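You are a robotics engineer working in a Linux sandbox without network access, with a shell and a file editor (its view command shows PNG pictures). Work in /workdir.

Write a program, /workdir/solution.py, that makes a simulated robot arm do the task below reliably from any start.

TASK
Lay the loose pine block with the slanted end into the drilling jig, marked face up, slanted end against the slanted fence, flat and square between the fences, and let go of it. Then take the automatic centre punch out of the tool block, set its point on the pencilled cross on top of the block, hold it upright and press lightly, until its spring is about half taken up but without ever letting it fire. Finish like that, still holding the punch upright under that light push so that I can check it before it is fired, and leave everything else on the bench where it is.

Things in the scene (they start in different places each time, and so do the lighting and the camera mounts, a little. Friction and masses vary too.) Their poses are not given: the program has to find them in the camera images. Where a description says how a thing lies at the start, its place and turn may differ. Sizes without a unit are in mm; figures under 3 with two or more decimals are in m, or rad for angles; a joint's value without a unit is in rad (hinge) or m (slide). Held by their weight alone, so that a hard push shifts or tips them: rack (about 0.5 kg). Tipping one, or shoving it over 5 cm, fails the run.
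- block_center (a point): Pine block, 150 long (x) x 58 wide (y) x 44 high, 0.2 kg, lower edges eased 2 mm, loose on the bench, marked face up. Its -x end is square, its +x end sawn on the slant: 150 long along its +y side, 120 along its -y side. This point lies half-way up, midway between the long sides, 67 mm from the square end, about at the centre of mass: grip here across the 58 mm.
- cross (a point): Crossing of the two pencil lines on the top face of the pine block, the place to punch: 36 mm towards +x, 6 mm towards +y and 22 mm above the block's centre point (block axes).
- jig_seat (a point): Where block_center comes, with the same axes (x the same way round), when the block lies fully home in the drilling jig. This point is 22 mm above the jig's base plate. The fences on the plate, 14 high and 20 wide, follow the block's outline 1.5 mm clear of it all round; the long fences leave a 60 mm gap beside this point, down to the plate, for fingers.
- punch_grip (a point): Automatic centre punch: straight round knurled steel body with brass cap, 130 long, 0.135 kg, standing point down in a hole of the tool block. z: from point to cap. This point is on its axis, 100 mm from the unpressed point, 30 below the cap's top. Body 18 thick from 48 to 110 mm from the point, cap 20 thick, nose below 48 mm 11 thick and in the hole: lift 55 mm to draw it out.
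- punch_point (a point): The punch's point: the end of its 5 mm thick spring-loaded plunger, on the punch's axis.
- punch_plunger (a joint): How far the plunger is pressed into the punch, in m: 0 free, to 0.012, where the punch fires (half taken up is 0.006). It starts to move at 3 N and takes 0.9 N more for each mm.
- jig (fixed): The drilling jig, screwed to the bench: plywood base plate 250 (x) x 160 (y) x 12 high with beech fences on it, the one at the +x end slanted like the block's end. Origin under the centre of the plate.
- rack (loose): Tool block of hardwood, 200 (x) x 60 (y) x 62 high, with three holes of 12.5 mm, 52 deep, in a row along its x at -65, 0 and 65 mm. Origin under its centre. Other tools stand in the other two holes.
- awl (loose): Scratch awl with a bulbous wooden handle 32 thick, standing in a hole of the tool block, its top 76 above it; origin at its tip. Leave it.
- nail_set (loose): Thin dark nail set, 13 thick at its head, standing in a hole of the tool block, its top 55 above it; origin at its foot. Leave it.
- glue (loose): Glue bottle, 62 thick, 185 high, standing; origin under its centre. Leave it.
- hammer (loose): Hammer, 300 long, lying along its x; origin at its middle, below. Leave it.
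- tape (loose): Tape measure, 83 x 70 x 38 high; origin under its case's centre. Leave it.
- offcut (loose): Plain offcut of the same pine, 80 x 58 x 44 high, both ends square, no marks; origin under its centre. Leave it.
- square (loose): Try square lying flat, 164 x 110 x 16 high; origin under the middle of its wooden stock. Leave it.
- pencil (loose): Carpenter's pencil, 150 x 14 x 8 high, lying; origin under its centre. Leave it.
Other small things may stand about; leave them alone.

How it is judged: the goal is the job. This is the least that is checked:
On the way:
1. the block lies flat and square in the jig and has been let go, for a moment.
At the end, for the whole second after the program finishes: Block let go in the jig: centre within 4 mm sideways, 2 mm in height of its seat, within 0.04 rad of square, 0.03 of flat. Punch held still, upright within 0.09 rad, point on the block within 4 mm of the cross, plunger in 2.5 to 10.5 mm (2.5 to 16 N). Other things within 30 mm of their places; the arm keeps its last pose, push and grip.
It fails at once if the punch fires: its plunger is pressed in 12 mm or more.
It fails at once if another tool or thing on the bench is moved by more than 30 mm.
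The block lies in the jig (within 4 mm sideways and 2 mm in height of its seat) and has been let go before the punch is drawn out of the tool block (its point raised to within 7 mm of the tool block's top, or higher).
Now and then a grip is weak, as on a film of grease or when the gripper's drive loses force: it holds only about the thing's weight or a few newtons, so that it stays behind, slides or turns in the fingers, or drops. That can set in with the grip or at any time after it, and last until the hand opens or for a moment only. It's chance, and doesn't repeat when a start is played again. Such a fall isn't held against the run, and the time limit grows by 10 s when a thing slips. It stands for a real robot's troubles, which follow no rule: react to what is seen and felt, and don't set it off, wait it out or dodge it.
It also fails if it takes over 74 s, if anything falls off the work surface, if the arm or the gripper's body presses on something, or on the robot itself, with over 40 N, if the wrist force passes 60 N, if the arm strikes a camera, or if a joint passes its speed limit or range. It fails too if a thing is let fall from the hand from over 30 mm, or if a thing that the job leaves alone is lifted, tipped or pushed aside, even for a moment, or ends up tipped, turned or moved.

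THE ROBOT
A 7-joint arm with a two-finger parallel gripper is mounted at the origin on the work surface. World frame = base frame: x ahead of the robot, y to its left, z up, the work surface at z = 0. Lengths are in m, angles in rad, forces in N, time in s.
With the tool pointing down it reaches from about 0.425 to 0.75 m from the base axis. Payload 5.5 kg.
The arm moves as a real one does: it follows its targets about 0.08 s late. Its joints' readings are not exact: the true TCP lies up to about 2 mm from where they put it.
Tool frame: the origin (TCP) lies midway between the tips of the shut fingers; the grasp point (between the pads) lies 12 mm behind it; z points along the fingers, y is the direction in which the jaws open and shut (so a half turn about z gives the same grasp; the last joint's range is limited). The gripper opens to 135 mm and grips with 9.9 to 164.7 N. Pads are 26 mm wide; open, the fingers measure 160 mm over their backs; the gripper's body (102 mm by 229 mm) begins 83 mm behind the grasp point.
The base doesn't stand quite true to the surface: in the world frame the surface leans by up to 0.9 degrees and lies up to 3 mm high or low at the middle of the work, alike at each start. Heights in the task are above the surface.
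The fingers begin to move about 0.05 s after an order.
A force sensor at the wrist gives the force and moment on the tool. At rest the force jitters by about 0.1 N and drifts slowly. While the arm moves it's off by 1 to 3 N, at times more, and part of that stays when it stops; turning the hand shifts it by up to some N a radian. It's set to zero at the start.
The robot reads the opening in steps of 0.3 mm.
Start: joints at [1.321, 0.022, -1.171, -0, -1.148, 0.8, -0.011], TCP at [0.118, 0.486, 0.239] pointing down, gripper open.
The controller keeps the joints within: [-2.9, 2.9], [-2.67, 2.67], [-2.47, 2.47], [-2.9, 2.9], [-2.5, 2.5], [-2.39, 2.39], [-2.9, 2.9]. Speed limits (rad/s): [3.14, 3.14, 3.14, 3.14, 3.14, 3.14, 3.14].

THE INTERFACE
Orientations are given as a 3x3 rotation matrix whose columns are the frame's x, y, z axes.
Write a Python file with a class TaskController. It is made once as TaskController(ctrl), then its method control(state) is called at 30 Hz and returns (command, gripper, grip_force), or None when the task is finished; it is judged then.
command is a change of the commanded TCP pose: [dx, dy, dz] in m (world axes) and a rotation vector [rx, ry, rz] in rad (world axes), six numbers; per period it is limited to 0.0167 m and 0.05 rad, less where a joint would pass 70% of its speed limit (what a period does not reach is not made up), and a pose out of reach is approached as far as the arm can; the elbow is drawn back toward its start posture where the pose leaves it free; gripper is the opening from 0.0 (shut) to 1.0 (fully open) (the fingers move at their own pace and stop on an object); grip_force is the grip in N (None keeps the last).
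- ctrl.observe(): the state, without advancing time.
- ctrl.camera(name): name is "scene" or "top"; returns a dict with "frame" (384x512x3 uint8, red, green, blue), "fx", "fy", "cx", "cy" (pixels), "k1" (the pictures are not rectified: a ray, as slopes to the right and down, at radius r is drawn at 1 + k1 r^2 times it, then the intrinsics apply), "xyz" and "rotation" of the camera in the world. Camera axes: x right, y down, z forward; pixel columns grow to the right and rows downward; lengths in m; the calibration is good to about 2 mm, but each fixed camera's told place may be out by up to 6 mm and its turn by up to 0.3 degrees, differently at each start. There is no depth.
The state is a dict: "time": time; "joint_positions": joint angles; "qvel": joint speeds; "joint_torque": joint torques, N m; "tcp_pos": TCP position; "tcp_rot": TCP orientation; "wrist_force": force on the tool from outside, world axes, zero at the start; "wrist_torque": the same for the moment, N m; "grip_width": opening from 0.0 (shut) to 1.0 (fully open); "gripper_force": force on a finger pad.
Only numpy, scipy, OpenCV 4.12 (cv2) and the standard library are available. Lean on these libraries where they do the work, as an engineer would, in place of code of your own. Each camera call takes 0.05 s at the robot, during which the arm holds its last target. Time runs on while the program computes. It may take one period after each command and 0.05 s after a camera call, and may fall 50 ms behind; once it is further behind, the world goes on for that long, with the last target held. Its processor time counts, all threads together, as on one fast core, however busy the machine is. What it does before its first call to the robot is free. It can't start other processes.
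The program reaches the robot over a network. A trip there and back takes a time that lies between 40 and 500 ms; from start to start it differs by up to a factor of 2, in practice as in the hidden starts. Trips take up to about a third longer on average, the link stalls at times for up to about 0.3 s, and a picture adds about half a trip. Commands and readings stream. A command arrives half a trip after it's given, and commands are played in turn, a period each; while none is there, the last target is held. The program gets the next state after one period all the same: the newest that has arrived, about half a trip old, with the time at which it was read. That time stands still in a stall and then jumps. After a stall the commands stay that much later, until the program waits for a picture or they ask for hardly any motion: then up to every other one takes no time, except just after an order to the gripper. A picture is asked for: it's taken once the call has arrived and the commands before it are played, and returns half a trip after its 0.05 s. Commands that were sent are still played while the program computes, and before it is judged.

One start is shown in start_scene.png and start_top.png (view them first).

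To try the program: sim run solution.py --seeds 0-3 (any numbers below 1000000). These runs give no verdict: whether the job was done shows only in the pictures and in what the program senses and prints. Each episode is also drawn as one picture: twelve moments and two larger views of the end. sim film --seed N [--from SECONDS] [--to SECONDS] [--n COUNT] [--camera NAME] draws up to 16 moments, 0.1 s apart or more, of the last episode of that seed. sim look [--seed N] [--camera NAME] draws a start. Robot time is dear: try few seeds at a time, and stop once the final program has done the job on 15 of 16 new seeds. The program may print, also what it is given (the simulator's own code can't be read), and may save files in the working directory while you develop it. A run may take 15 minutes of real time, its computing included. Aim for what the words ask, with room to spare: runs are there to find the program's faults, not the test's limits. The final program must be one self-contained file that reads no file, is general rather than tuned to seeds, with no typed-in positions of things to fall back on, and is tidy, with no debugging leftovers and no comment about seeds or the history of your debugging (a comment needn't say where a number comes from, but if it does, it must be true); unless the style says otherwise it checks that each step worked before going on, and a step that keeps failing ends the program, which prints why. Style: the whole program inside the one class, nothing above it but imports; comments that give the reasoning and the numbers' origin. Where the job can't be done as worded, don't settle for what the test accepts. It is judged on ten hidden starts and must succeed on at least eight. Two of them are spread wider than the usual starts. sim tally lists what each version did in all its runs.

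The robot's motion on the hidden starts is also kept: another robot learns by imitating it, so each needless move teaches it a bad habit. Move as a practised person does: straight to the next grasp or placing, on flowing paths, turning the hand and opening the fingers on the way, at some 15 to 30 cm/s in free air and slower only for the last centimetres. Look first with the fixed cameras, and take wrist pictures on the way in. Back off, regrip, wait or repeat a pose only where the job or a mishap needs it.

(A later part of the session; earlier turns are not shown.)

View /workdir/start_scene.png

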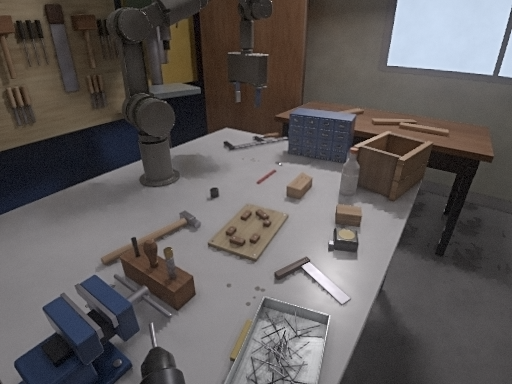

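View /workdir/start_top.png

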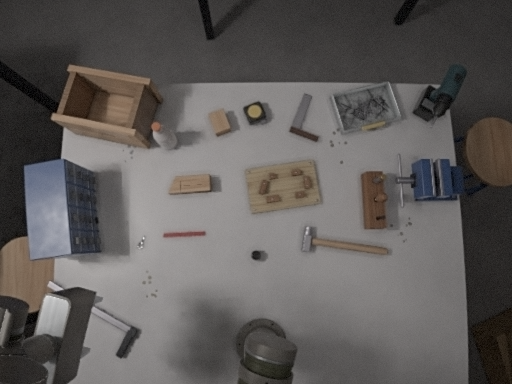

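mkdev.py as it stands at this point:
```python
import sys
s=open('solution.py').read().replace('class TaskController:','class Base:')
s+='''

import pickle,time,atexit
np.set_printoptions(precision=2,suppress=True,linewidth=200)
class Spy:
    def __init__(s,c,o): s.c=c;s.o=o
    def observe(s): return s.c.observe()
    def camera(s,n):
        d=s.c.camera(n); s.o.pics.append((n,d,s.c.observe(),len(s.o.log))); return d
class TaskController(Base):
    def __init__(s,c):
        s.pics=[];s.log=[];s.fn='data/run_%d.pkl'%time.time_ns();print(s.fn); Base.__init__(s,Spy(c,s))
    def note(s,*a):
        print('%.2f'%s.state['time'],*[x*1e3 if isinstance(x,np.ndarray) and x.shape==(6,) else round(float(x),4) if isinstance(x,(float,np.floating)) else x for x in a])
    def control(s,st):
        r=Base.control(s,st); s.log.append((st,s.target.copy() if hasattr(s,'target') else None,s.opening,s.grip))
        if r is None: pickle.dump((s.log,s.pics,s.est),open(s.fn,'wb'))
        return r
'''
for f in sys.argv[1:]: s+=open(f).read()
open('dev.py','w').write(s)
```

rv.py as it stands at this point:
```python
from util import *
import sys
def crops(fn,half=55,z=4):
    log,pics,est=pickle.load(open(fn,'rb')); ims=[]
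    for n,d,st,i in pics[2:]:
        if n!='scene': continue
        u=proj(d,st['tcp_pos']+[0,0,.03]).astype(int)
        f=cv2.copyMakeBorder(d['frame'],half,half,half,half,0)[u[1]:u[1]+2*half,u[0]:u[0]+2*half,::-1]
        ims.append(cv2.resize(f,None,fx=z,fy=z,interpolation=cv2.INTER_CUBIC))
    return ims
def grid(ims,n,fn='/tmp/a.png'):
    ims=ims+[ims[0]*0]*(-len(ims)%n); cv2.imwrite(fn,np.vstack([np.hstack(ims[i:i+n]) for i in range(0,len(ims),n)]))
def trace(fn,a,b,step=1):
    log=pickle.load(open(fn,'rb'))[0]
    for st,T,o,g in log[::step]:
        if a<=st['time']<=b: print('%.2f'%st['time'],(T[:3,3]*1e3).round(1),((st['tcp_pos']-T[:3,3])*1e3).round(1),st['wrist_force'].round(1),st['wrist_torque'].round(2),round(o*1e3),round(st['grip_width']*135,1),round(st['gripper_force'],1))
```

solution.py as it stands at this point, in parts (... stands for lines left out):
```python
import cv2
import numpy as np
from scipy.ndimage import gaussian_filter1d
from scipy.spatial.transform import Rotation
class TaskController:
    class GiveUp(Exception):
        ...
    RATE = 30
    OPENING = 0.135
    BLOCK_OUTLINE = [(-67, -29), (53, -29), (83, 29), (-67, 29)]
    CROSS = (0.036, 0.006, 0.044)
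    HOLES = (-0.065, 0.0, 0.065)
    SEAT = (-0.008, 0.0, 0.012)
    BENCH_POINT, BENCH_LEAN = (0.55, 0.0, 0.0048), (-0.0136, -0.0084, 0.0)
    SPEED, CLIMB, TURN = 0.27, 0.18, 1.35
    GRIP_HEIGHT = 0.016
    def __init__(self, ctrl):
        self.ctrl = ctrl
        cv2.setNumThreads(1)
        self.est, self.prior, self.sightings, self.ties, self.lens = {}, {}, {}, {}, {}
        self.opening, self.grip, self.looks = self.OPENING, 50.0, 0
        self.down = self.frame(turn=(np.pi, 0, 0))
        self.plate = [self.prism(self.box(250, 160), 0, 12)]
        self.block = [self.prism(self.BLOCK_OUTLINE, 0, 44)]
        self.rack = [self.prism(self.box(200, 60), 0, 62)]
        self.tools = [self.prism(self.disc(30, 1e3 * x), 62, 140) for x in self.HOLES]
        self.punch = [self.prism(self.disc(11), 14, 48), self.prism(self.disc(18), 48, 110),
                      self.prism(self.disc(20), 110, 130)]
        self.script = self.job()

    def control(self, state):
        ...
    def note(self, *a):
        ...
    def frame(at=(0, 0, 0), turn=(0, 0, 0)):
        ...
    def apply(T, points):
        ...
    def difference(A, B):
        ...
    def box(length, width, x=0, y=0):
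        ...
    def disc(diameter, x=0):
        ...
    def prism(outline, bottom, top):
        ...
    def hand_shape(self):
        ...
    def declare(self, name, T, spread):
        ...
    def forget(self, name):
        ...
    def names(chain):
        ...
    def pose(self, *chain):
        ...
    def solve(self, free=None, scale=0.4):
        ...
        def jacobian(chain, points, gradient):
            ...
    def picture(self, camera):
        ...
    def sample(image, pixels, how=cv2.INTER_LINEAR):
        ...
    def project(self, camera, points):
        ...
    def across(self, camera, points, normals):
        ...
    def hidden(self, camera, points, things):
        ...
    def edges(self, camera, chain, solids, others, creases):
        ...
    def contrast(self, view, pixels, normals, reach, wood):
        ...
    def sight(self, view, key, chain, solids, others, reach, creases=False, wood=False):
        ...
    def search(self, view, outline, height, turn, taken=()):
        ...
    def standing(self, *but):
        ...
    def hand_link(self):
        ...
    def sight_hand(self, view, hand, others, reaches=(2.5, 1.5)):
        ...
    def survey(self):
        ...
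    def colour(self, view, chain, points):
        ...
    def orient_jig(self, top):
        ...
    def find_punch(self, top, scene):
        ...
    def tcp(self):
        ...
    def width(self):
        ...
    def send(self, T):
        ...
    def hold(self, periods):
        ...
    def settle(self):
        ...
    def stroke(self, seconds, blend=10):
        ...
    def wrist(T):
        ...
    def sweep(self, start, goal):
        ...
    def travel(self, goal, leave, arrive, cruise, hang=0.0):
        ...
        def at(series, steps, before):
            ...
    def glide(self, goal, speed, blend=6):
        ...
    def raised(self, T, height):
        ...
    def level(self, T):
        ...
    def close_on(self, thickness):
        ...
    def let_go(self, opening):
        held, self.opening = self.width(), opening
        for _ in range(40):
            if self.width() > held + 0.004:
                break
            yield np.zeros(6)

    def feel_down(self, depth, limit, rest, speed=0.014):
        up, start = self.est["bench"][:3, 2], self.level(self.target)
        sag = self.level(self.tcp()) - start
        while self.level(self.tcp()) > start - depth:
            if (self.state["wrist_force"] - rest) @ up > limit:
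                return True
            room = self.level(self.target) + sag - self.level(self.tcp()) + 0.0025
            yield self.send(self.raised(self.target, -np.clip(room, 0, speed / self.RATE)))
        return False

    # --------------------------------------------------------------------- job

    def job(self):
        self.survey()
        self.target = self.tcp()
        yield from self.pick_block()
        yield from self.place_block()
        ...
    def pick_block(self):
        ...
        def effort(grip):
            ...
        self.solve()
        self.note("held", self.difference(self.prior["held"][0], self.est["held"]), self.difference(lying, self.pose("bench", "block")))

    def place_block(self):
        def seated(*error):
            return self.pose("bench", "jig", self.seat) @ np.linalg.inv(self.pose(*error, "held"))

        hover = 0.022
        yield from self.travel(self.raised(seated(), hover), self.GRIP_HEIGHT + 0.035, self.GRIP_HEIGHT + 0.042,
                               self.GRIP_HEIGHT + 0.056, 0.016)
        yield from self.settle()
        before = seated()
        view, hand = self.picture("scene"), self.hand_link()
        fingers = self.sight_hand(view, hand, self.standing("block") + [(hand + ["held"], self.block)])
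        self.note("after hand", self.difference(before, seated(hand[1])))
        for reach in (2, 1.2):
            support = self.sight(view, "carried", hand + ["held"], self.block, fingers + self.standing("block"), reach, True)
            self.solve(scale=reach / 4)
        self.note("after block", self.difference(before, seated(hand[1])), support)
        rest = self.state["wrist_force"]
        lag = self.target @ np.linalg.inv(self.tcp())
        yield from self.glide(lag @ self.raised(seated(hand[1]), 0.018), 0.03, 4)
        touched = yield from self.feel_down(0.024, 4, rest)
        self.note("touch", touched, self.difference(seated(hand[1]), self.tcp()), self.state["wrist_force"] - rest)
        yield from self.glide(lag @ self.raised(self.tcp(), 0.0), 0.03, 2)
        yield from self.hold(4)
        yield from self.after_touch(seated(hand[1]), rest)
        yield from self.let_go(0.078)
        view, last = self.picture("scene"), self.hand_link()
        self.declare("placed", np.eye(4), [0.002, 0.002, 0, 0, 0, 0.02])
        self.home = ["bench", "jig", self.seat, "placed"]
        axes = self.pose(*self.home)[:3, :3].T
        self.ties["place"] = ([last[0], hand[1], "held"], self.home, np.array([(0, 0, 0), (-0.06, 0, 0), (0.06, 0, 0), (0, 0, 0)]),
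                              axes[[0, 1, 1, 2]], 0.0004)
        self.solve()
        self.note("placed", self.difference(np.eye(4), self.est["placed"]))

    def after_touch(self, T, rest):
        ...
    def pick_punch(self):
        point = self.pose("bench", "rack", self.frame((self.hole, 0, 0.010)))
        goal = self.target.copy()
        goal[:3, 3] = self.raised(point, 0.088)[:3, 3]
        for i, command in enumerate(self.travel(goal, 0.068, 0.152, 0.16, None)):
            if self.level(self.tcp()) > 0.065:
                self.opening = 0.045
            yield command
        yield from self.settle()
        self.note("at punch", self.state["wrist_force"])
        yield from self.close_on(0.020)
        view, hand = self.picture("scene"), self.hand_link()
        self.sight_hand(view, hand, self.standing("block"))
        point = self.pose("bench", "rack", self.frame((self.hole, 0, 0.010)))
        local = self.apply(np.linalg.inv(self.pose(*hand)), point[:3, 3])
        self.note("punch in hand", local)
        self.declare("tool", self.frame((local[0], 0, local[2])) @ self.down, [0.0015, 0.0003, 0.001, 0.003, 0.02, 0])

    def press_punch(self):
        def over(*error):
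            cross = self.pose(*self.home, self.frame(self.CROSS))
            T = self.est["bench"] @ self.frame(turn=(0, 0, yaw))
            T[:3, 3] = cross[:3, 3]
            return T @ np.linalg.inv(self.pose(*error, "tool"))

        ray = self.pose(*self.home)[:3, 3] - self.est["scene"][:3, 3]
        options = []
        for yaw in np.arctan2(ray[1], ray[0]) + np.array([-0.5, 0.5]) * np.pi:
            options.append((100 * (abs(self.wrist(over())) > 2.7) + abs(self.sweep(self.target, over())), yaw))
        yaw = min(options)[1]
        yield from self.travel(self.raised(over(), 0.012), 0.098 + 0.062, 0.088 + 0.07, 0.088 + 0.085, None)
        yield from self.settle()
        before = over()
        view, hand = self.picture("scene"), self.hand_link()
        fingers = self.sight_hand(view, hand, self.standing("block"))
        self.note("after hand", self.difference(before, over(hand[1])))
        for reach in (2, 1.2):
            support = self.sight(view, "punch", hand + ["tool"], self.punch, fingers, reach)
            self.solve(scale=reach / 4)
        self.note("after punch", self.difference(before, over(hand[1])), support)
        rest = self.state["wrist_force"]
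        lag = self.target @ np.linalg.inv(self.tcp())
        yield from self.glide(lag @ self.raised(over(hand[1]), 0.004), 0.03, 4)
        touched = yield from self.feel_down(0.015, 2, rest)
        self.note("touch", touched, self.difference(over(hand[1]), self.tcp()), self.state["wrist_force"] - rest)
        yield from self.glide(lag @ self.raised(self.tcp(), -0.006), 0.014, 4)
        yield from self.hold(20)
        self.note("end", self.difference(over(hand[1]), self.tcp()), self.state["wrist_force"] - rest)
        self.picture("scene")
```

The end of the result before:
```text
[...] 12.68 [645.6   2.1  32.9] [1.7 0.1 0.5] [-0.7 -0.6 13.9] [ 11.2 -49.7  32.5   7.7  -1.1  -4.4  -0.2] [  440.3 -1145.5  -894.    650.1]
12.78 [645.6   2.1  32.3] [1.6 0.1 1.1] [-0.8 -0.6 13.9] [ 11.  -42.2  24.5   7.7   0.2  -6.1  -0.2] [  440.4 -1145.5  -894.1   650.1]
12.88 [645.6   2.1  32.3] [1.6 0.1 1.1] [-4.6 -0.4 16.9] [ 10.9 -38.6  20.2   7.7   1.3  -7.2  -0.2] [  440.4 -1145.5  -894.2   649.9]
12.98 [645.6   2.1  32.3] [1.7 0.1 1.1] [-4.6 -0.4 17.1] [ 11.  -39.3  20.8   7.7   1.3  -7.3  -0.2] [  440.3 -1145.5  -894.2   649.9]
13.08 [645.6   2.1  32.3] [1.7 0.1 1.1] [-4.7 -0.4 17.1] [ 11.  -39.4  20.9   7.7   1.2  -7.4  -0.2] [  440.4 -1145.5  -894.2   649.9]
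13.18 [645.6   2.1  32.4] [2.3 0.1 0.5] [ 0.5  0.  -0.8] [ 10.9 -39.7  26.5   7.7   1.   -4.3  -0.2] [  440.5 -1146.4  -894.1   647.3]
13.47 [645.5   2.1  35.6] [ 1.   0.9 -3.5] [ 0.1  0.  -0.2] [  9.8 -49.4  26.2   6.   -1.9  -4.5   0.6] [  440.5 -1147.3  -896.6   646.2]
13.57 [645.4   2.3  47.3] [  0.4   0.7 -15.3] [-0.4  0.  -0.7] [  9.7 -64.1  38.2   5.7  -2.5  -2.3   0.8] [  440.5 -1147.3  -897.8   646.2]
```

```bash
cd /workdir; python3 - <<'E'
s=open('solution.py').read()
a=s.index("    def feel_down"); b=s.index("    # --------------------------------------------------------------------- job")
s=s[:a]+'''    def lower(self, goal, pace, beyond, limit, rest):
        up = self.est["bench"][:3, 2]
        start = self.target
        height = (start[:3, 3] - goal[:3, 3]) @ up
        shift, speed, trim = self.difference(self.raised(goal, height), start), 0.0, np.zeros(3)
        for step in range(300):
            off = self.tcp()[:3, 3] - goal[:3, 3]
            if off @ up < pace[0][1] and (self.state["wrist_force"] - rest) @ up > limit:
                return True
            if off @ up < -beyond:
                break
            speed = min(speed + 0.02, np.interp(height, *pace))
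            height = min(height, max(height - speed / self.RATE, off @ up - 0.0015 - 0.22 * speed))
            if step > 8:
                trim += 0.3 * (np.clip(-0.7 * (off - up * (off @ up)), -0.0015, 0.0015) - trim)
            left = max(0, 1 - (step + 1) / 6)
            yield self.send(self.frame(trim) @ self.raised(goal, height) @ self.frame(left * shift[:3], left * shift[3:]))
        return False

'''+s[b:]
s=s.replace("hover = 0.022","hover = 0.038").replace("self.GRIP_HEIGHT + 0.042","self.GRIP_HEIGHT + 0.052")
a=s.index("        lag = self.target @ np.linalg.inv(self.tcp())\n        yield from self.glide(lag @ self.raised(seated"); b=s.index("        yield from self.after_touch")
s=s[:a]+'''        touched = yield from self.lower(seated(hand[1]), ((0.002, 0.018, 0.0185, 0.032), (0.006, 0.014, 0.014, 0.09)) and ((0.002, 0.006, 0.018, 0.032), (0.006, 0.014, 0.014, 0.09)), 0.005, 3, rest)
        self.note("touch", touched, self.difference(seated(hand[1]), self.tcp()), self.state["wrist_force"] - rest)
'''.replace("((0.002, 0.018, 0.0185, 0.032), (0.006, 0.014, 0.014, 0.09)) and ","")+s[b:]
s=s.replace("if off @ up < pace[0][1] and (self","if speed < 0.03 and (self")
a=s.index("        lag = self.target @ np.linalg.inv(self.tcp())"); b=s.index("        yield from self.hold(20)")
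s=s[:a]+'''        touched = yield from self.lower(over(hand[1]), ((0.003, 0.012), (0.012, 0.04)), 0.012, 7.5, rest)
        self.note("touch", touched, self.difference(over(hand[1]), self.tcp()), self.state["wrist_force"] - rest)
'''+s[b:]
s=s.replace("(self.hole, 0, 0.010)","(self.hole, 0, 0.014)").replace("self.raised(point, 0.088)","self.raised(point, 0.084)").replace("0.088 + 0.07, 0.088 + 0.085","0.084 + 0.075, 0.084 + 0.085").replace("self.raised(over(), 0.012)","self.raised(over(), 0.016)").replace("self.close_on(0.020)","self.close_on(0.018)")
s=s.replace("self.OPENING, 50.0, 0","self.OPENING, 22.0, 0")
open('solution.py','w').write(s)
E
cat > x_probe.py <<'E'
    def after_touch(s,T,rest):
        yield from s.hold(5)
        s.note('peak',s.state['wrist_force']-rest)
        yield from s.glide(s.raised(s.target,0.009),0.04,3); yield from s.hold(8)
        T0=s.target.copy(); home=s.pose('bench','jig',s.seat); out=[]; raw=[]
        for ax in (1,0):
            p=[]
            for sg in (1,-1):
                d=home[:3,ax]*sg; f0=rest
                for i in range(70):
                    if (f0-s.state['wrist_force'])@d>2.5 and i>8: break
                    yield s.send(s.frame(d*0.00015)@s.target)
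                p.append((s.tcp()[:3,3]-T[:3,3])@home[:3,ax]); raw.append(s.tcp())
                yield from s.glide(T0,0.02,3); yield from s.hold(4)
            out+=p
            T0=s.frame(home[:3,ax]*(np.mean(p)-(T0[:3,3]-T[:3,3])@home[:3,ax]))@T0; yield from s.glide(T0,0.02,3); yield from s.hold(12)
        o=np.array(out)*1e3; print('TRUTH seat minus estimate (block axes) x %.2f y %.2f, play x %.2f y %.2f'%(o[2:].mean(),o[:2].mean(),o[2]-o[3],o[0]-o[1]))
        G=s.frame(home[:3,0]*o[2:].mean()/1e3+home[:3,1]*o[:2].mean()/1e3)@T
        yield from s.lower(G,((0.002,0.006),(0.006,0.014)),0.005,3,rest)
        G=s.frame(home[:3,2]*((s.tcp()[:3,3]-G[:3,3])@home[:3,2]))@G
        s.est['truth']=G; s.prior['truth']=(G,np.ones(6))
E
cat > x_slip.py <<'E'
    def send(s,T):
        st=s.state; k=(s.opening==0 and st['gripper_force']<0.8*s.grip, round(st['grip_width']*135/2))
        if s.opening==0 and k!=getattr(s,'_k',k) and getattr(s,'_n',0)<12: s._n=getattr(s,'_n',0)+1; s.note('GRIP CHANGE',st['gripper_force'],st['grip_width']*135)
        if s.opening==0: s._k=k
        elif hasattr(s,'_k'): del s._k
        return Base.send(s,T)
E
cat > go.sh <<'E'
#!/bin/bash
# usage: go.sh tag seeds extras...
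tag=$1; seeds=$2; shift 2; python3 mkdev.py "$@"; sim run dev.py --seeds $seeds > /tmp/out.txt
python3 - "$tag" <<'P'
import re,os,sys
sd=None
for l in open('/tmp/out.txt'):
    m=re.match(r'seed (\d+):',l)
    if m: sd=m[1]
    if 'data/run_' in l:
        f=l.strip()
        if os.path.exists(f): os.rename(f,f'data/{sys.argv[1]}{sd}.pkl')
    else: print(l.rstrip().replace(' (forces smoothed over 0.04 s; joint_speed as a share of its limit)',''))
P
E
chmod +x go.sh; ./go.sh g 5-8 x_probe.py x_slip.py
```

```text
seed 5: ran (32.98 s, 0.48 s of it while the program computed)
  peaks: {'wrist_N': 14.81, 'joint_speed': 0.2}
  printed:
    0.45 hand 0.8718
    0.45 jig way 0.5869 0.7475
    0.45 punch [-0.05 -0.02  0.11]
    5.70 closed 0.0578 21.998 [ 0.7   0.05 -0.3 ]
    5.84 hand 0.9111
    5.84 held [ 1.21 -0.   -0.44  0.    1.42 -0.  ] [ 1.26  2.23  0.07 -0.05 -0.03  0.98]
    8.75 hand 0.8772
    8.75 after hand [-0.6  -0.83  0.07  0.7   0.42 -0.05]
    8.75 after block [ 2.03 -3.24  1.44  1.39 -4.04 -0.56] 0.8636
    11.08 touch True [-0.09 -0.73 -1.35  2.33 -1.62  1.08] [4.81 0.44 4.23]
    11.25 peak [ 3.12  3.27 13.3 ]
    TRUTH seat minus estimate (block axes) x 0.64 y -1.98, play x 3.41 y 2.64
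    22.44 placed [ 1.89  0.56  0.   -0.    0.   -1.35]
    25.82 at punch [-0.17 -0.27  0.08]
    26.15 closed 0.0181 21.997 [-0.56 -0.39  0.14]
    26.30 hand 0.9
    26.30 punch in hand [-0.   -0.    0.08]
    29.40 hand 0.825
    29.40 after hand [ 0.38  0.25 -0.51  1.4  -0.32  0.34]
    29.40 after punch [-1.46 -0.1  -0.13  0.97 12.47  0.41] 0.75
    30.87 touch True [-0.37  0.53  6.75  0.33 -0.68 -1.14] [-0.6   0.56  7.95]
    31.54 end [-0.48  0.56  8.17  0.37 -0.91 -1.23] [-0.63  0.46  8.61]
seed 6: ran (34.31 s, 0.54 s of it while the program computed)
  peaks: {'wrist_N': 7.53, 'joint_speed': 0.2}
  printed:
    0.27 hand 0.9744
    0.27 jig way 0.6233 0.6627
    0.27 punch [-0.01 -0.06  0.07]
    5.98 closed 0.0578 21.9925 [ 0.36  0.03 -0.02]
    6.14 hand 0.9706
    6.14 held [-2.06 -0.   -0.23 -0.    2.22 -0.  ] [-1.11 -0.92  0.24 -0.14  0.06 -1.98]
    6.75 GRIP CHANGE 12.5667 57.8365
    6.81 GRIP CHANGE 21.9927 57.8365
    9.01 hand 0.8929
    9.01 after hand [ 0.04  0.26  0.46  0.68 -0.23 -0.04]
    9.01 after block [ 0.84 -0.09  0.35  0.57 -0.41  1.52] 0.9583
    9.88 touch True [  0.12  -1.24 -14.85   2.68  -0.39   0.44] [2.26 0.31 4.7 ]
    10.03 peak [ 5.26 -0.36  0.54]
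    TRUTH seat minus estimate (block axes) x 0.21 y 0.36, play x 18.57 y 18.42
    24.83 placed [ 5.77  3.91  0.   -0.   -0.    1.34]
    27.56 at punch [-0.41  0.42 -0.27]
    27.86 closed 0.0181 22.0135 [-0.82  0.34  0.3 ]
    27.98 hand 0.8163
    27.98 punch in hand [-0.    0.    0.09]
    30.61 hand 0.7
    30.61 after hand [-0.32  0.31 -0.43  1.27 -0.15  0.39]
    30.61 after punch [-0.64 -0.18  0.12  0.81  0.82  0.36] 1.0
    32.19 touch True [-0.42  0.14  4.97  0.29 -2.56  0.34] [0.09 0.27 7.76]
    32.85 end [-0.59  0.07  6.82  0.42 -2.81  0.31] [-0.08  0.34  9.31]
seed 7: ran (38.18 s, 0.53 s of it while the program computed)
  peaks: {'wrist_N': 4.15, 'joint_speed': 0.38}
  printed:
    0.23 hand 0.8462
    0.23 jig way 0.6564 0.7863
    0.23 punch [ 0.12 -0.06 -0.01]
    3.87 closed 0.0578 21.979 [-0.44  0.53  0.5 ]
    4.01 hand 0.6939
    4.01 held [-0.38 -0.   -0.47  0.   -1.47  0.  ] [-0.81  2.31  0.58  0.32  0.44  0.53]
    4.04 GRIP CHANGE 8.3135 57.8365
    4.50 GRIP CHANGE 0.0 48.1449
    4.53 GRIP CHANGE 0.0 34.7019
    4.57 GRIP CHANGE 0.0 21.2588
    4.60 GRIP CHANGE 0.0 10.6294
    4.63 GRIP CHANGE 0.0 5.3147
    4.67 GRIP CHANGE 0.0 2.1884
    4.71 GRIP CHANGE 0.0 0.9379
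    7.68 hand 0.8913
    7.68 after hand [-1.44  0.77  1.42 -0.12  0.07 -0.59]
    7.68 after block [-1.6   1.01  1.28 -0.23  1.38 -0.72] 0.4074
    10.98 touch False [ 0.19  0.04  5.16  0.18 -0.93 -0.28] [0.17 0.14 0.12]
    11.14 peak [ 0.11 -0.08 -0.42]
    TRUTH seat minus estimate (block axes) x 0.70 y -0.14, play x 19.41 y 19.13
    27.13 placed [-3.23 -2.2  -0.    0.    0.    3.2 ]
    30.23 at punch [-1.21 -0.2  -0.24]
    30.57 closed 0.0181 22.0174 [-1.84 -2.97 -1.73]
    30.72 hand 0.8906
    30.72 punch in hand [ 0.   -0.    0.09]
    33.99 hand 0.8049
    33.99 after hand [-0.53  0.17 -0.02  0.79 -0.96  0.66]
    33.99 after punch [  2.31   0.3   -0.1    0.72 -19.27   0.46] 0.75
    36.04 touch False [-0.09  0.22 12.51  0.23 -1.73 -0.29] [-0.2  -0.08 -0.54]
    36.71 end [ 0.34 -0.25 14.45  0.09 -1.12  0.65] [0.08 0.04 0.25]
seed 8: stopped at 5.62 s: the arm or the gripper's body pressed on something with over 40 N (gripper body/arm wrist3 on vice_c4) (5.62 s, 0.48 s of it while the program computed)
  peaks: {'wrist_N': 45.68, 'joint_speed': 0.21}
  printed:
    0.29 hand 0.9737
    0.29 jig way 0.6813 0.6931
    0.29 punch [ 0.03  0.1  -0.03]
seed 5 drawn, picture: /workdir/pics/film_37_5.png
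seed 6 drawn, picture: /workdir/pics/film_37_6.png
seed 7 drawn, picture: /workdir/pics/film_37_7.png
seed 8 drawn, picture: /workdir/pics/film_37_8.png
4 run
```

View /workdir/pics/film_37_8.png

```bash
cd /workdir; python3 -c "
from rv import *
grid(sum([crops(f'data/g{s}.pkl',40,4) for s in (5,6,7)],[]),6); trace('data/g7.pkl',3.7,4.8,1); print(); trace('data/g6.pkl',6.6,6.95,1);print();trace('data/g6.pkl',8.7,10.1,1);print();trace('data/g7.pkl',30.3,31.3,2)"
```

View /tmp/a.png

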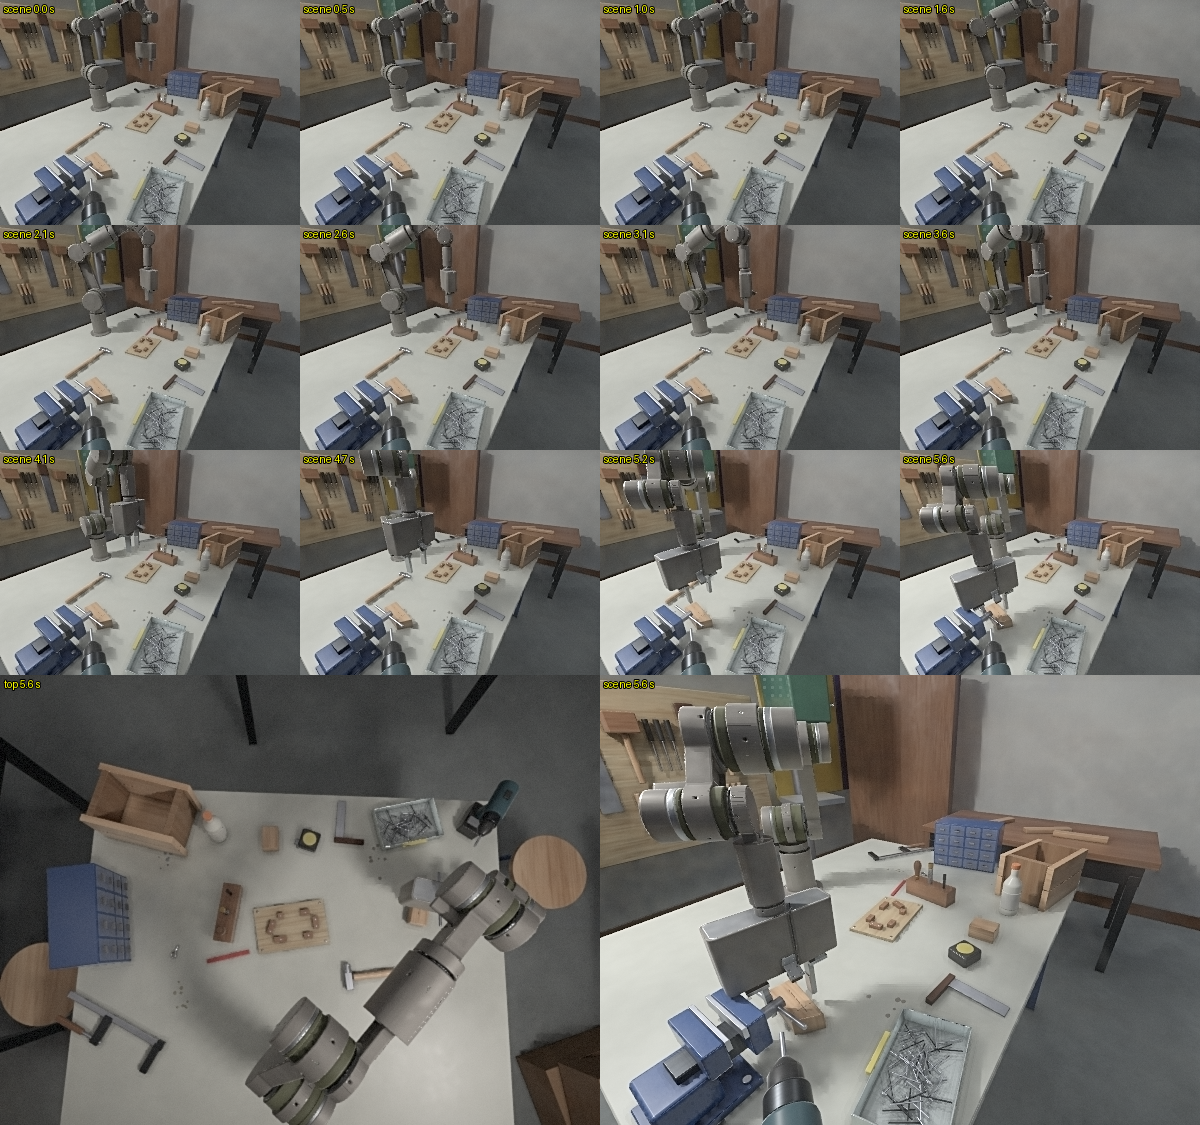

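```text
3.71 [610.4 322.7  18.8] [0.3 0.7 1. ] [-0.2  0.1  0. ] [0.02 0.02 0.  ] 0 79.7 0.0
3.74 [610.4 322.7  18.8] [0.4 0.8 1. ] [-0.6  0.4  0. ] [ 0.02  0.02 -0.01] 0 75.0 0.0
3.77 [610.4 322.7  18.8] [0.5 0.7 1. ] [-0.7 -0.2  0. ] [ 0.09 -0.45 -0.01] 0 69.4 1.9
3.81 [610.4 322.7  18.8] [0.6 0.8 1.1] [0.1 0.2 0.3] [ 0.03 -0.15  0.01] 0 63.5 0.3
3.84 [610.4 322.7  18.8] [0.7 0.7 1.1] [-3.  -0.1  1.2] [ 0.04  0.26 -0.09] 0 57.8 21.2
3.87 [610.4 322.7  18.9] [0.7 0.7 1. ] [-0.4  0.5  0.5] [0.09 0.05 0.01] 0 57.8 22.0
4.04 [610.4 322.7  19.3] [0.7 0.7 0.6] [-0.3  0.1 -0. ] [-0.    0.01 -0.02] 0 57.8 8.3
4.08 [610.4 322.7  20.2] [ 0.7  0.7 -0.4] [-0.2  0.1  0.2] [-0.    0.01 -0.  ] 0 57.8 6.2
4.11 [610.4 322.7  22.1] [ 0.7  0.7 -2.2] [-0.2  0.2 -0.1] [-0.    0.02 -0.  ] 0 57.8 5.8
4.14 [610.4 322.8  24.9] [ 0.8  0.7 -5. ] [-0.1  0.2  0.1] [ 0.01  0.02 -0.01] 0 57.8 5.7
4.17 [610.3 322.8  28.7] [ 0.8  0.6 -8.8] [-0.2  0.1  0.1] [ 0.    0.01 -0.02] 0 57.8 5.7
4.21 [610.3 322.9  33.4] [  0.8   0.6 -13.5] [-0.2  0.2 -0.1] [0.01 0.01 0.  ] 0 57.8 5.7
4.24 [610.3 323.   38.7] [  0.9   0.5 -18.8] [-0.2 -0.   0. ] [-0.    0.02 -0.  ] 0 57.8 5.7
4.28 [610.2 323.   44.3] [  0.9   0.4 -24.3] [-0.4 -0.1 -2.6] [0.01 0.06 0.01] 0 57.8 5.7
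4.31 [610.1 323.1  49.9] [  1.    0.4 -28.9] [ 0.2  0.7 -2.3] [ 0.06  0.03 -0.  ] 0 57.8 5.7
4.34 [610.1 323.1  55.5] [  0.9   0.2 -32.2] [ 0.9  0.4 -2.5] [ 0.05 -0.12  0.  ] 0 57.8 5.7
4.38 [610.  323.1  60.8] [  0.4  -0.  -34.2] [ 1.9  0.8 -2.5] [ 0.09 -0.23  0.01] 0 57.8 5.7
4.41 [610.  322.7  65.5] [ -0.4  -0.2 -34.5] [ 0.5 -1.  -2.5] [ 0.03 -0.08  0.  ] 0 57.8 5.7
4.44 [609.9 322.   69.3] [ -0.8   0.3 -32.7] [ 1.9  0.2 -2.4] [ 0.01 -0.02  0.02] 0 57.8 5.7
4.47 [609.7 320.9  72.2] [ -0.7   1.5 -29.2] [ 0.3  0.2 -1.6] [ 0.   -0.17  0.01] 0 57.2 2.8
4.50 [609.6 319.2  74. ] [ -0.3   3.2 -26. ] [-0.7  0.5 -1. ] [ 0.01 -0.   -0.  ] 0 48.1 0.0
4.53 [609.4 317.   75. ] [  0.3   5.7 -20.5] [-0.5  0.5  0.7] [ 0.04 -0.02  0.  ] 0 34.7 0.0
4.57 [609.2 314.3  75.4] [  0.8   8.5 -14.9] [-0.4  1.3  2. ] [ 0.08 -0.    0.02] 0 21.3 0.0
4.60 [608.9 311.2  75.5] [  1.2  11.3 -10. ] [-0.9  1.5  1.4] [ 0.12 -0.    0.01] 0 10.6 0.0
4.63 [608.6 307.9  75.6] [ 1.6 13.8 -6.2] [-1.1  1.7  1.2] [ 0.12 -0.    0.  ] 0 5.3 0.0
4.67 [608.4 304.5  75.6] [ 1.9 15.4 -3. ] [-2.  -0.3 -0.5] [0.04 0.16 0.01] 0 2.2 0.0
4.71 [608.1 301.1  75.6] [ 2.7 17.  -0.6] [0.3 0.1 1. ] [0.08 0.07 0.02] 0 0.9 0.0
4.74 [607.8 297.6  75.7] [ 3.1 18.   1.5] [0.7 1.  1.5] [ 0.12 -0.06  0.02] 0 0.6 0.0
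4.78 [607.5 294.2  75.7] [ 2.8 18.3  2.7] [0.2 2.3 0.8] [ 0.09 -0.05  0.01] 0 0.3 0.0

6.62 [ 453.4 -387.7   78.5] [ -0.6  -2.8 -25.4] [-0.2 -1.9 -2.7] [0.01 0.04 0.01] 0 57.8 22.0
6.65 [ 454.1 -384.7   80.3] [ -1.1  -6.  -20.7] [-1.2 -0.5 -1.8] [-0.01  0.02  0.  ] 0 57.8 22.0
6.68 [ 455.2 -380.3   81.2] [ -2.  -10.5 -15.6] [ 1.2 -0.2 -0.7] [-0.03 -0.01 -0.02] 0 57.8 22.0
6.72 [ 456.5 -374.7   81.5] [ -3.4 -16.1 -10.7] [0.9 0.1 0.6] [-0.05 -0.04 -0.02] 0 57.8 18.0
6.75 [ 458.1 -367.8   81.5] [ -5.2 -22.4  -6.5] [-0.2 -1.2 -0.1] [-0.23  0.12 -0.01] 0 57.8 12.6
6.78 [ 460.  -360.1   81.4] [ -6.9 -29.   -4. ] [ 0.2 -2.5  1.5] [-0.28  0.1  -0.02] 0 57.8 11.7
6.81 [ 462.  -351.7   81.3] [ -8.  -34.7  -1.2] [-0.2 -1.1 -1. ] [-0.06  0.25 -0.01] 0 57.8 22.0
6.85 [ 464.  -343.1   81.2] [ -8.1 -38.6   2.3] [ 0.3 -2.8  1.6] [-0.35  0.01 -0.02] 0 57.8 22.0
6.88 [ 466.1 -334.4   81.1] [ -9.1 -41.2   3.9] [ 0.8 -4.6  0.2] [-0.37 -0.02 -0.01] 0 57.8 22.0
6.91 [ 468.2 -325.7   81. ] [-10.7 -44.    4.4] [-0.3 -3.6 -0.8] [-0.17  0.09 -0.  ] 0 57.8 22.0
6.94 [ 470.3 -317.    80.9] [-11.6 -44.1   4.5] [-0.5  0.7  1.1] [-0.04  0.15 -0.01] 0 57.8 22.0

8.72 [544.1  -8.5  71.6] [ 0.2 -0.5  3.7] [ 0.2  0.1 -0.4] [ 0.01 -0.05 -0.  ] 0 57.8 22.0
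8.75 [544.1  -8.5  71.6] [ 0.  -0.5  3.4] [-0.3  0.1 -0.8] [ 0.02 -0.01  0.01] 0 57.8 22.0
8.78 [544.1  -8.5  71.6] [-0.2 -0.4  3. ] [-0.1 -0.  -0.7] [0.01 0.02 0.  ] 0 57.8 22.0
8.81 [544.1  -8.5  71.6] [-0.6 -0.3  2.6] [-1.1  0.  -1.4] [0.02 0.13 0.  ] 0 57.8 22.0
8.85 [544.1  -8.5  71.6] [-0.4 -0.3  2.2] [-0.6 -0.  -1.1] [0.01 0.03 0.01] 0 57.8 22.0
8.88 [544.1  -8.6  71. ] [-0.3 -0.1  2.6] [-0.3  0.  -1.3] [0.01 0.01 0.  ] 0 57.8 22.0
9.03 [544.1  -8.8  69.6] [-0.4  0.2  3. ] [-0.7  0.2 -1.2] [0.02 0.07 0.  ] 0 57.8 22.0
9.07 [544.1  -9.   67.6] [-0.2  0.4  5. ] [-0.1  0.3 -1.4] [0.01 0.02 0.01] 0 57.8 22.0
9.11 [544.1  -9.1  65. ] [0.  0.6 7.5] [-0.4  0.2 -1. ] [ 0.  0. -0.] 0 57.8 22.0
9.14 [544.2  -9.3  62. ] [ 0.1  0.8 10. ] [-0.3  0.3 -0.1] [ 0.02  0.02 -0.  ] 0 57.8 22.0
9.18 [544.2  -9.5  59.6] [ 0.1  0.9 11.3] [-0.4 -0.4 -0.1] [0.02 0.03 0.01] 0 57.8 22.0
9.20 [544.2  -9.5  57.7] [ 0.2  1.  12. ] [-0.2 -0.6  0.6] [0.   0.02 0.01] 0 57.8 22.0
9.24 [544.2  -9.5  56. ] [ 0.2  1.  10.8] [-0.1 -1.4 -1. ] [-0.    0.02  0.01] 0 57.8 22.0
9.28 [544.2  -9.5  54.7] [0.2 1.  9.4] [-0.1 -0.4 -1.5] [0.02 0.02 0.  ] 0 57.8 22.0
9.31 [544.2  -9.8  53.6] [0.1 1.2 7.8] [ 0.9  0.  -1.5] [ 0.01  0.02 -0.01] 0 57.8 22.0
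9.34 [544.2  -9.9  52.8] [0.  1.4 6.5] [ 0.6  0.  -2.9] [0.   0.03 0.  ] 0 57.8 22.0
9.37 [544.3 -10.   52. ] [-0.1  1.5  5.8] [ 0.7 -0.1 -2.1] [0.02 0.03 0.01] 0 57.8 22.0
9.40 [544.3 -10.1  51.4] [-0.2  1.6  4.8] [ 0.4 -0.1 -2.2] [-0.    0.03  0.01] 0 57.8 22.0
9.43 [544.3 -10.2  50.9] [-0.3  1.7  4. ] [ 0.   0.2 -2.1] [-0.    0.03 -0.  ] 0 57.8 22.0
9.46 [544.4 -10.2  50.5] [-0.3  1.7  3.7] [-0.5  0.  -1.7] [0.   0.04 0.01] 0 57.8 22.0
9.50 [544.4 -10.3  50. ] [-0.2  1.7  3.1] [-0.4 -0.2 -2. ] [0.01 0.03 0.01] 0 57.8 22.0
9.54 [544.3 -10.3  49.5] [-0.1  1.7  2.7] [-0.5  0.1 -1.4] [0.02 0.04 0.01] 0 57.8 22.0
9.57 [544.3 -10.3  49.1] [-0.   1.8  2.7] [-0.   0.2 -1.4] [ 0.02  0.02 -0.  ] 0 57.8 22.0
9.60 [544.3 -10.3  48.6] [0.1 1.8 2.8] [-0.1  0.1 -1.2] [0.03 0.03 0.01] 0 57.8 22.0
9.63 [544.3 -10.3  48.1] [0.2 1.7 2.8] [-0.1  0.5 -1.4] [ 0.09  0.02 -0.  ] 0 57.8 22.0
9.67 [544.2 -10.3  47.7] [0.2 1.5 2.8] [ 0.2 -0.  -1.5] [0.02 0.01 0.  ] 0 57.8 22.0
9.71 [544.2 -10.2  47.2] [0.3 1.1 2.8] [-0.6  0.4 -1.5] [ 0.01  0.02 -0.01] 0 57.8 22.0
9.73 [544.2 -10.1  46.7] [0.3 0.9 2.9] [-0.9  0.2 -1.6] [0.   0.03 0.01] 0 57.8 22.0
9.77 [544.2 -10.   46.3] [0.3 0.6 2.9] [ 0.4 -0.   0.4] [ 0.16 -0.19 -0.05] 0 57.8 22.0
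9.80 [544.1  -9.9  45.8] [0.7 0.3 3.1] [ 1.2 -0.   1.5] [ 0.17 -0.26 -0.07] 0 57.8 22.0
9.81 [544.   -9.8  45.3] [0.9 0.2 3.5] [1.2 0.  1.6] [ 0.18 -0.28 -0.07] 0 57.8 22.0
9.88 [544.   -9.8  45.3] [ 1.5 -0.   2.8] [2.2 0.6 3.6] [ 0.19 -0.55 -0.07] 0 57.8 22.0
9.91 [544.   -9.8  45.3] [ 1.6 -0.1  2.5] [ 2.6 -0.5 -1.2] [-0.27 -0.88 -0.15] 0 57.8 22.0
9.93 [544.   -9.8  45.3] [ 1.7 -0.1  2.2] [ 3.   0.1 -0.3] [ 0.03 -0.94 -0.18] 0 57.8 22.0
9.97 [544.   -9.8  45.3] [ 1.7 -0.2  1.8] [ 3.7 -0.1 -0.5] [-0.03 -1.11 -0.22] 0 57.8 22.0
10.01 [544.   -9.8  45.3] [ 1.8 -0.2  1.3] [ 4.5 -0.1 -0.7] [-0.04 -1.3  -0.27] 0 57.8 22.0
10.03 [544.   -9.8  45.7] [ 1.8 -0.2  0.8] [ 5.2 -0.1 -0.5] [-0.02 -1.39 -0.3 ] 0 57.8 22.0
10.07 [544.   -9.8  46.6] [ 1.7 -0.2 -0.3] [ 5.2  0.4 -0.1] [ 0.05 -1.47 -0.31] 0 57.8 22.0

30.33 [ 492.1 -371.   106.5] [0.3 0.7 1.2] [-1.5 -0.9  0.3] [0.04 0.04 0.02] 0 45.0 0.0
30.40 [ 492.1 -371.   106.5] [0.3 0.6 1.2] [-1.4 -0.8 -0. ] [0.04 0.06 0.02] 0 41.6 0.0
30.47 [ 492.1 -371.   106.5] [0.3 0.6 1.1] [-1.3 -0.6  0.2] [0.04 0.05 0.02] 0 31.0 0.0
30.53 [ 492.1 -371.   106.5] [0.5 0.3 1. ] [ 6.3 -0.9 -3.8] [-0.1  -2.    0.05] 0 18.8 22.3
30.75 [ 492. -371.  107.] [ 0.4 -0.2  0.6] [-1.7 -0.5 -1.3] [0.04 0.06 0.02] 0 18.1 22.0
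30.82 [ 492.  -371.   109.9] [ 0.4 -0.2 -2.4] [-1.4 -0.7 -1.2] [0.05 0.07 0.02] 0 18.1 22.0
30.88 [ 492.  -370.9  116.9] [ 0.5 -0.4 -9.3] [-1.4 -0.6 -1.4] [0.06 0.06 0.01] 0 18.1 22.0
30.95 [ 491.9 -370.8  127.3] [  0.6  -0.4 -19.7] [-1.5 -0.6 -1.4] [0.05 0.07 0.03] 0 18.1 22.0
31.02 [ 491.8 -370.7  139. ] [  1.2  -0.9 -29.5] [-2.  -1.3 -4.7] [ 0.14  0.45 -0.  ] 0 18.1 22.0
31.08 [ 491.7 -370.5  150.9] [  1.2  -1.  -33.4] [-0.3 -1.4 -3.7] [0.05 0.02 0.02] 0 18.1 22.0
31.15 [ 491.6 -370.4  162.2] [  0.8  -0.7 -33.8] [-1.  -1.8 -0.4] [0.06 0.08 0.02] 0 18.1 22.0
31.22 [ 491.5 -370.2  171.1] [  0.9  -0.9 -31.2] [-2.  -0.5 -2. ] [0.04 0.05 0.02] 0 18.1 22.0
31.28 [ 491.7 -368.9  176. ] [  0.8  -2.3 -24.5] [-1.6 -0.1 -0.1] [0.05 0.04 0.02] 0 18.1 22.0
```

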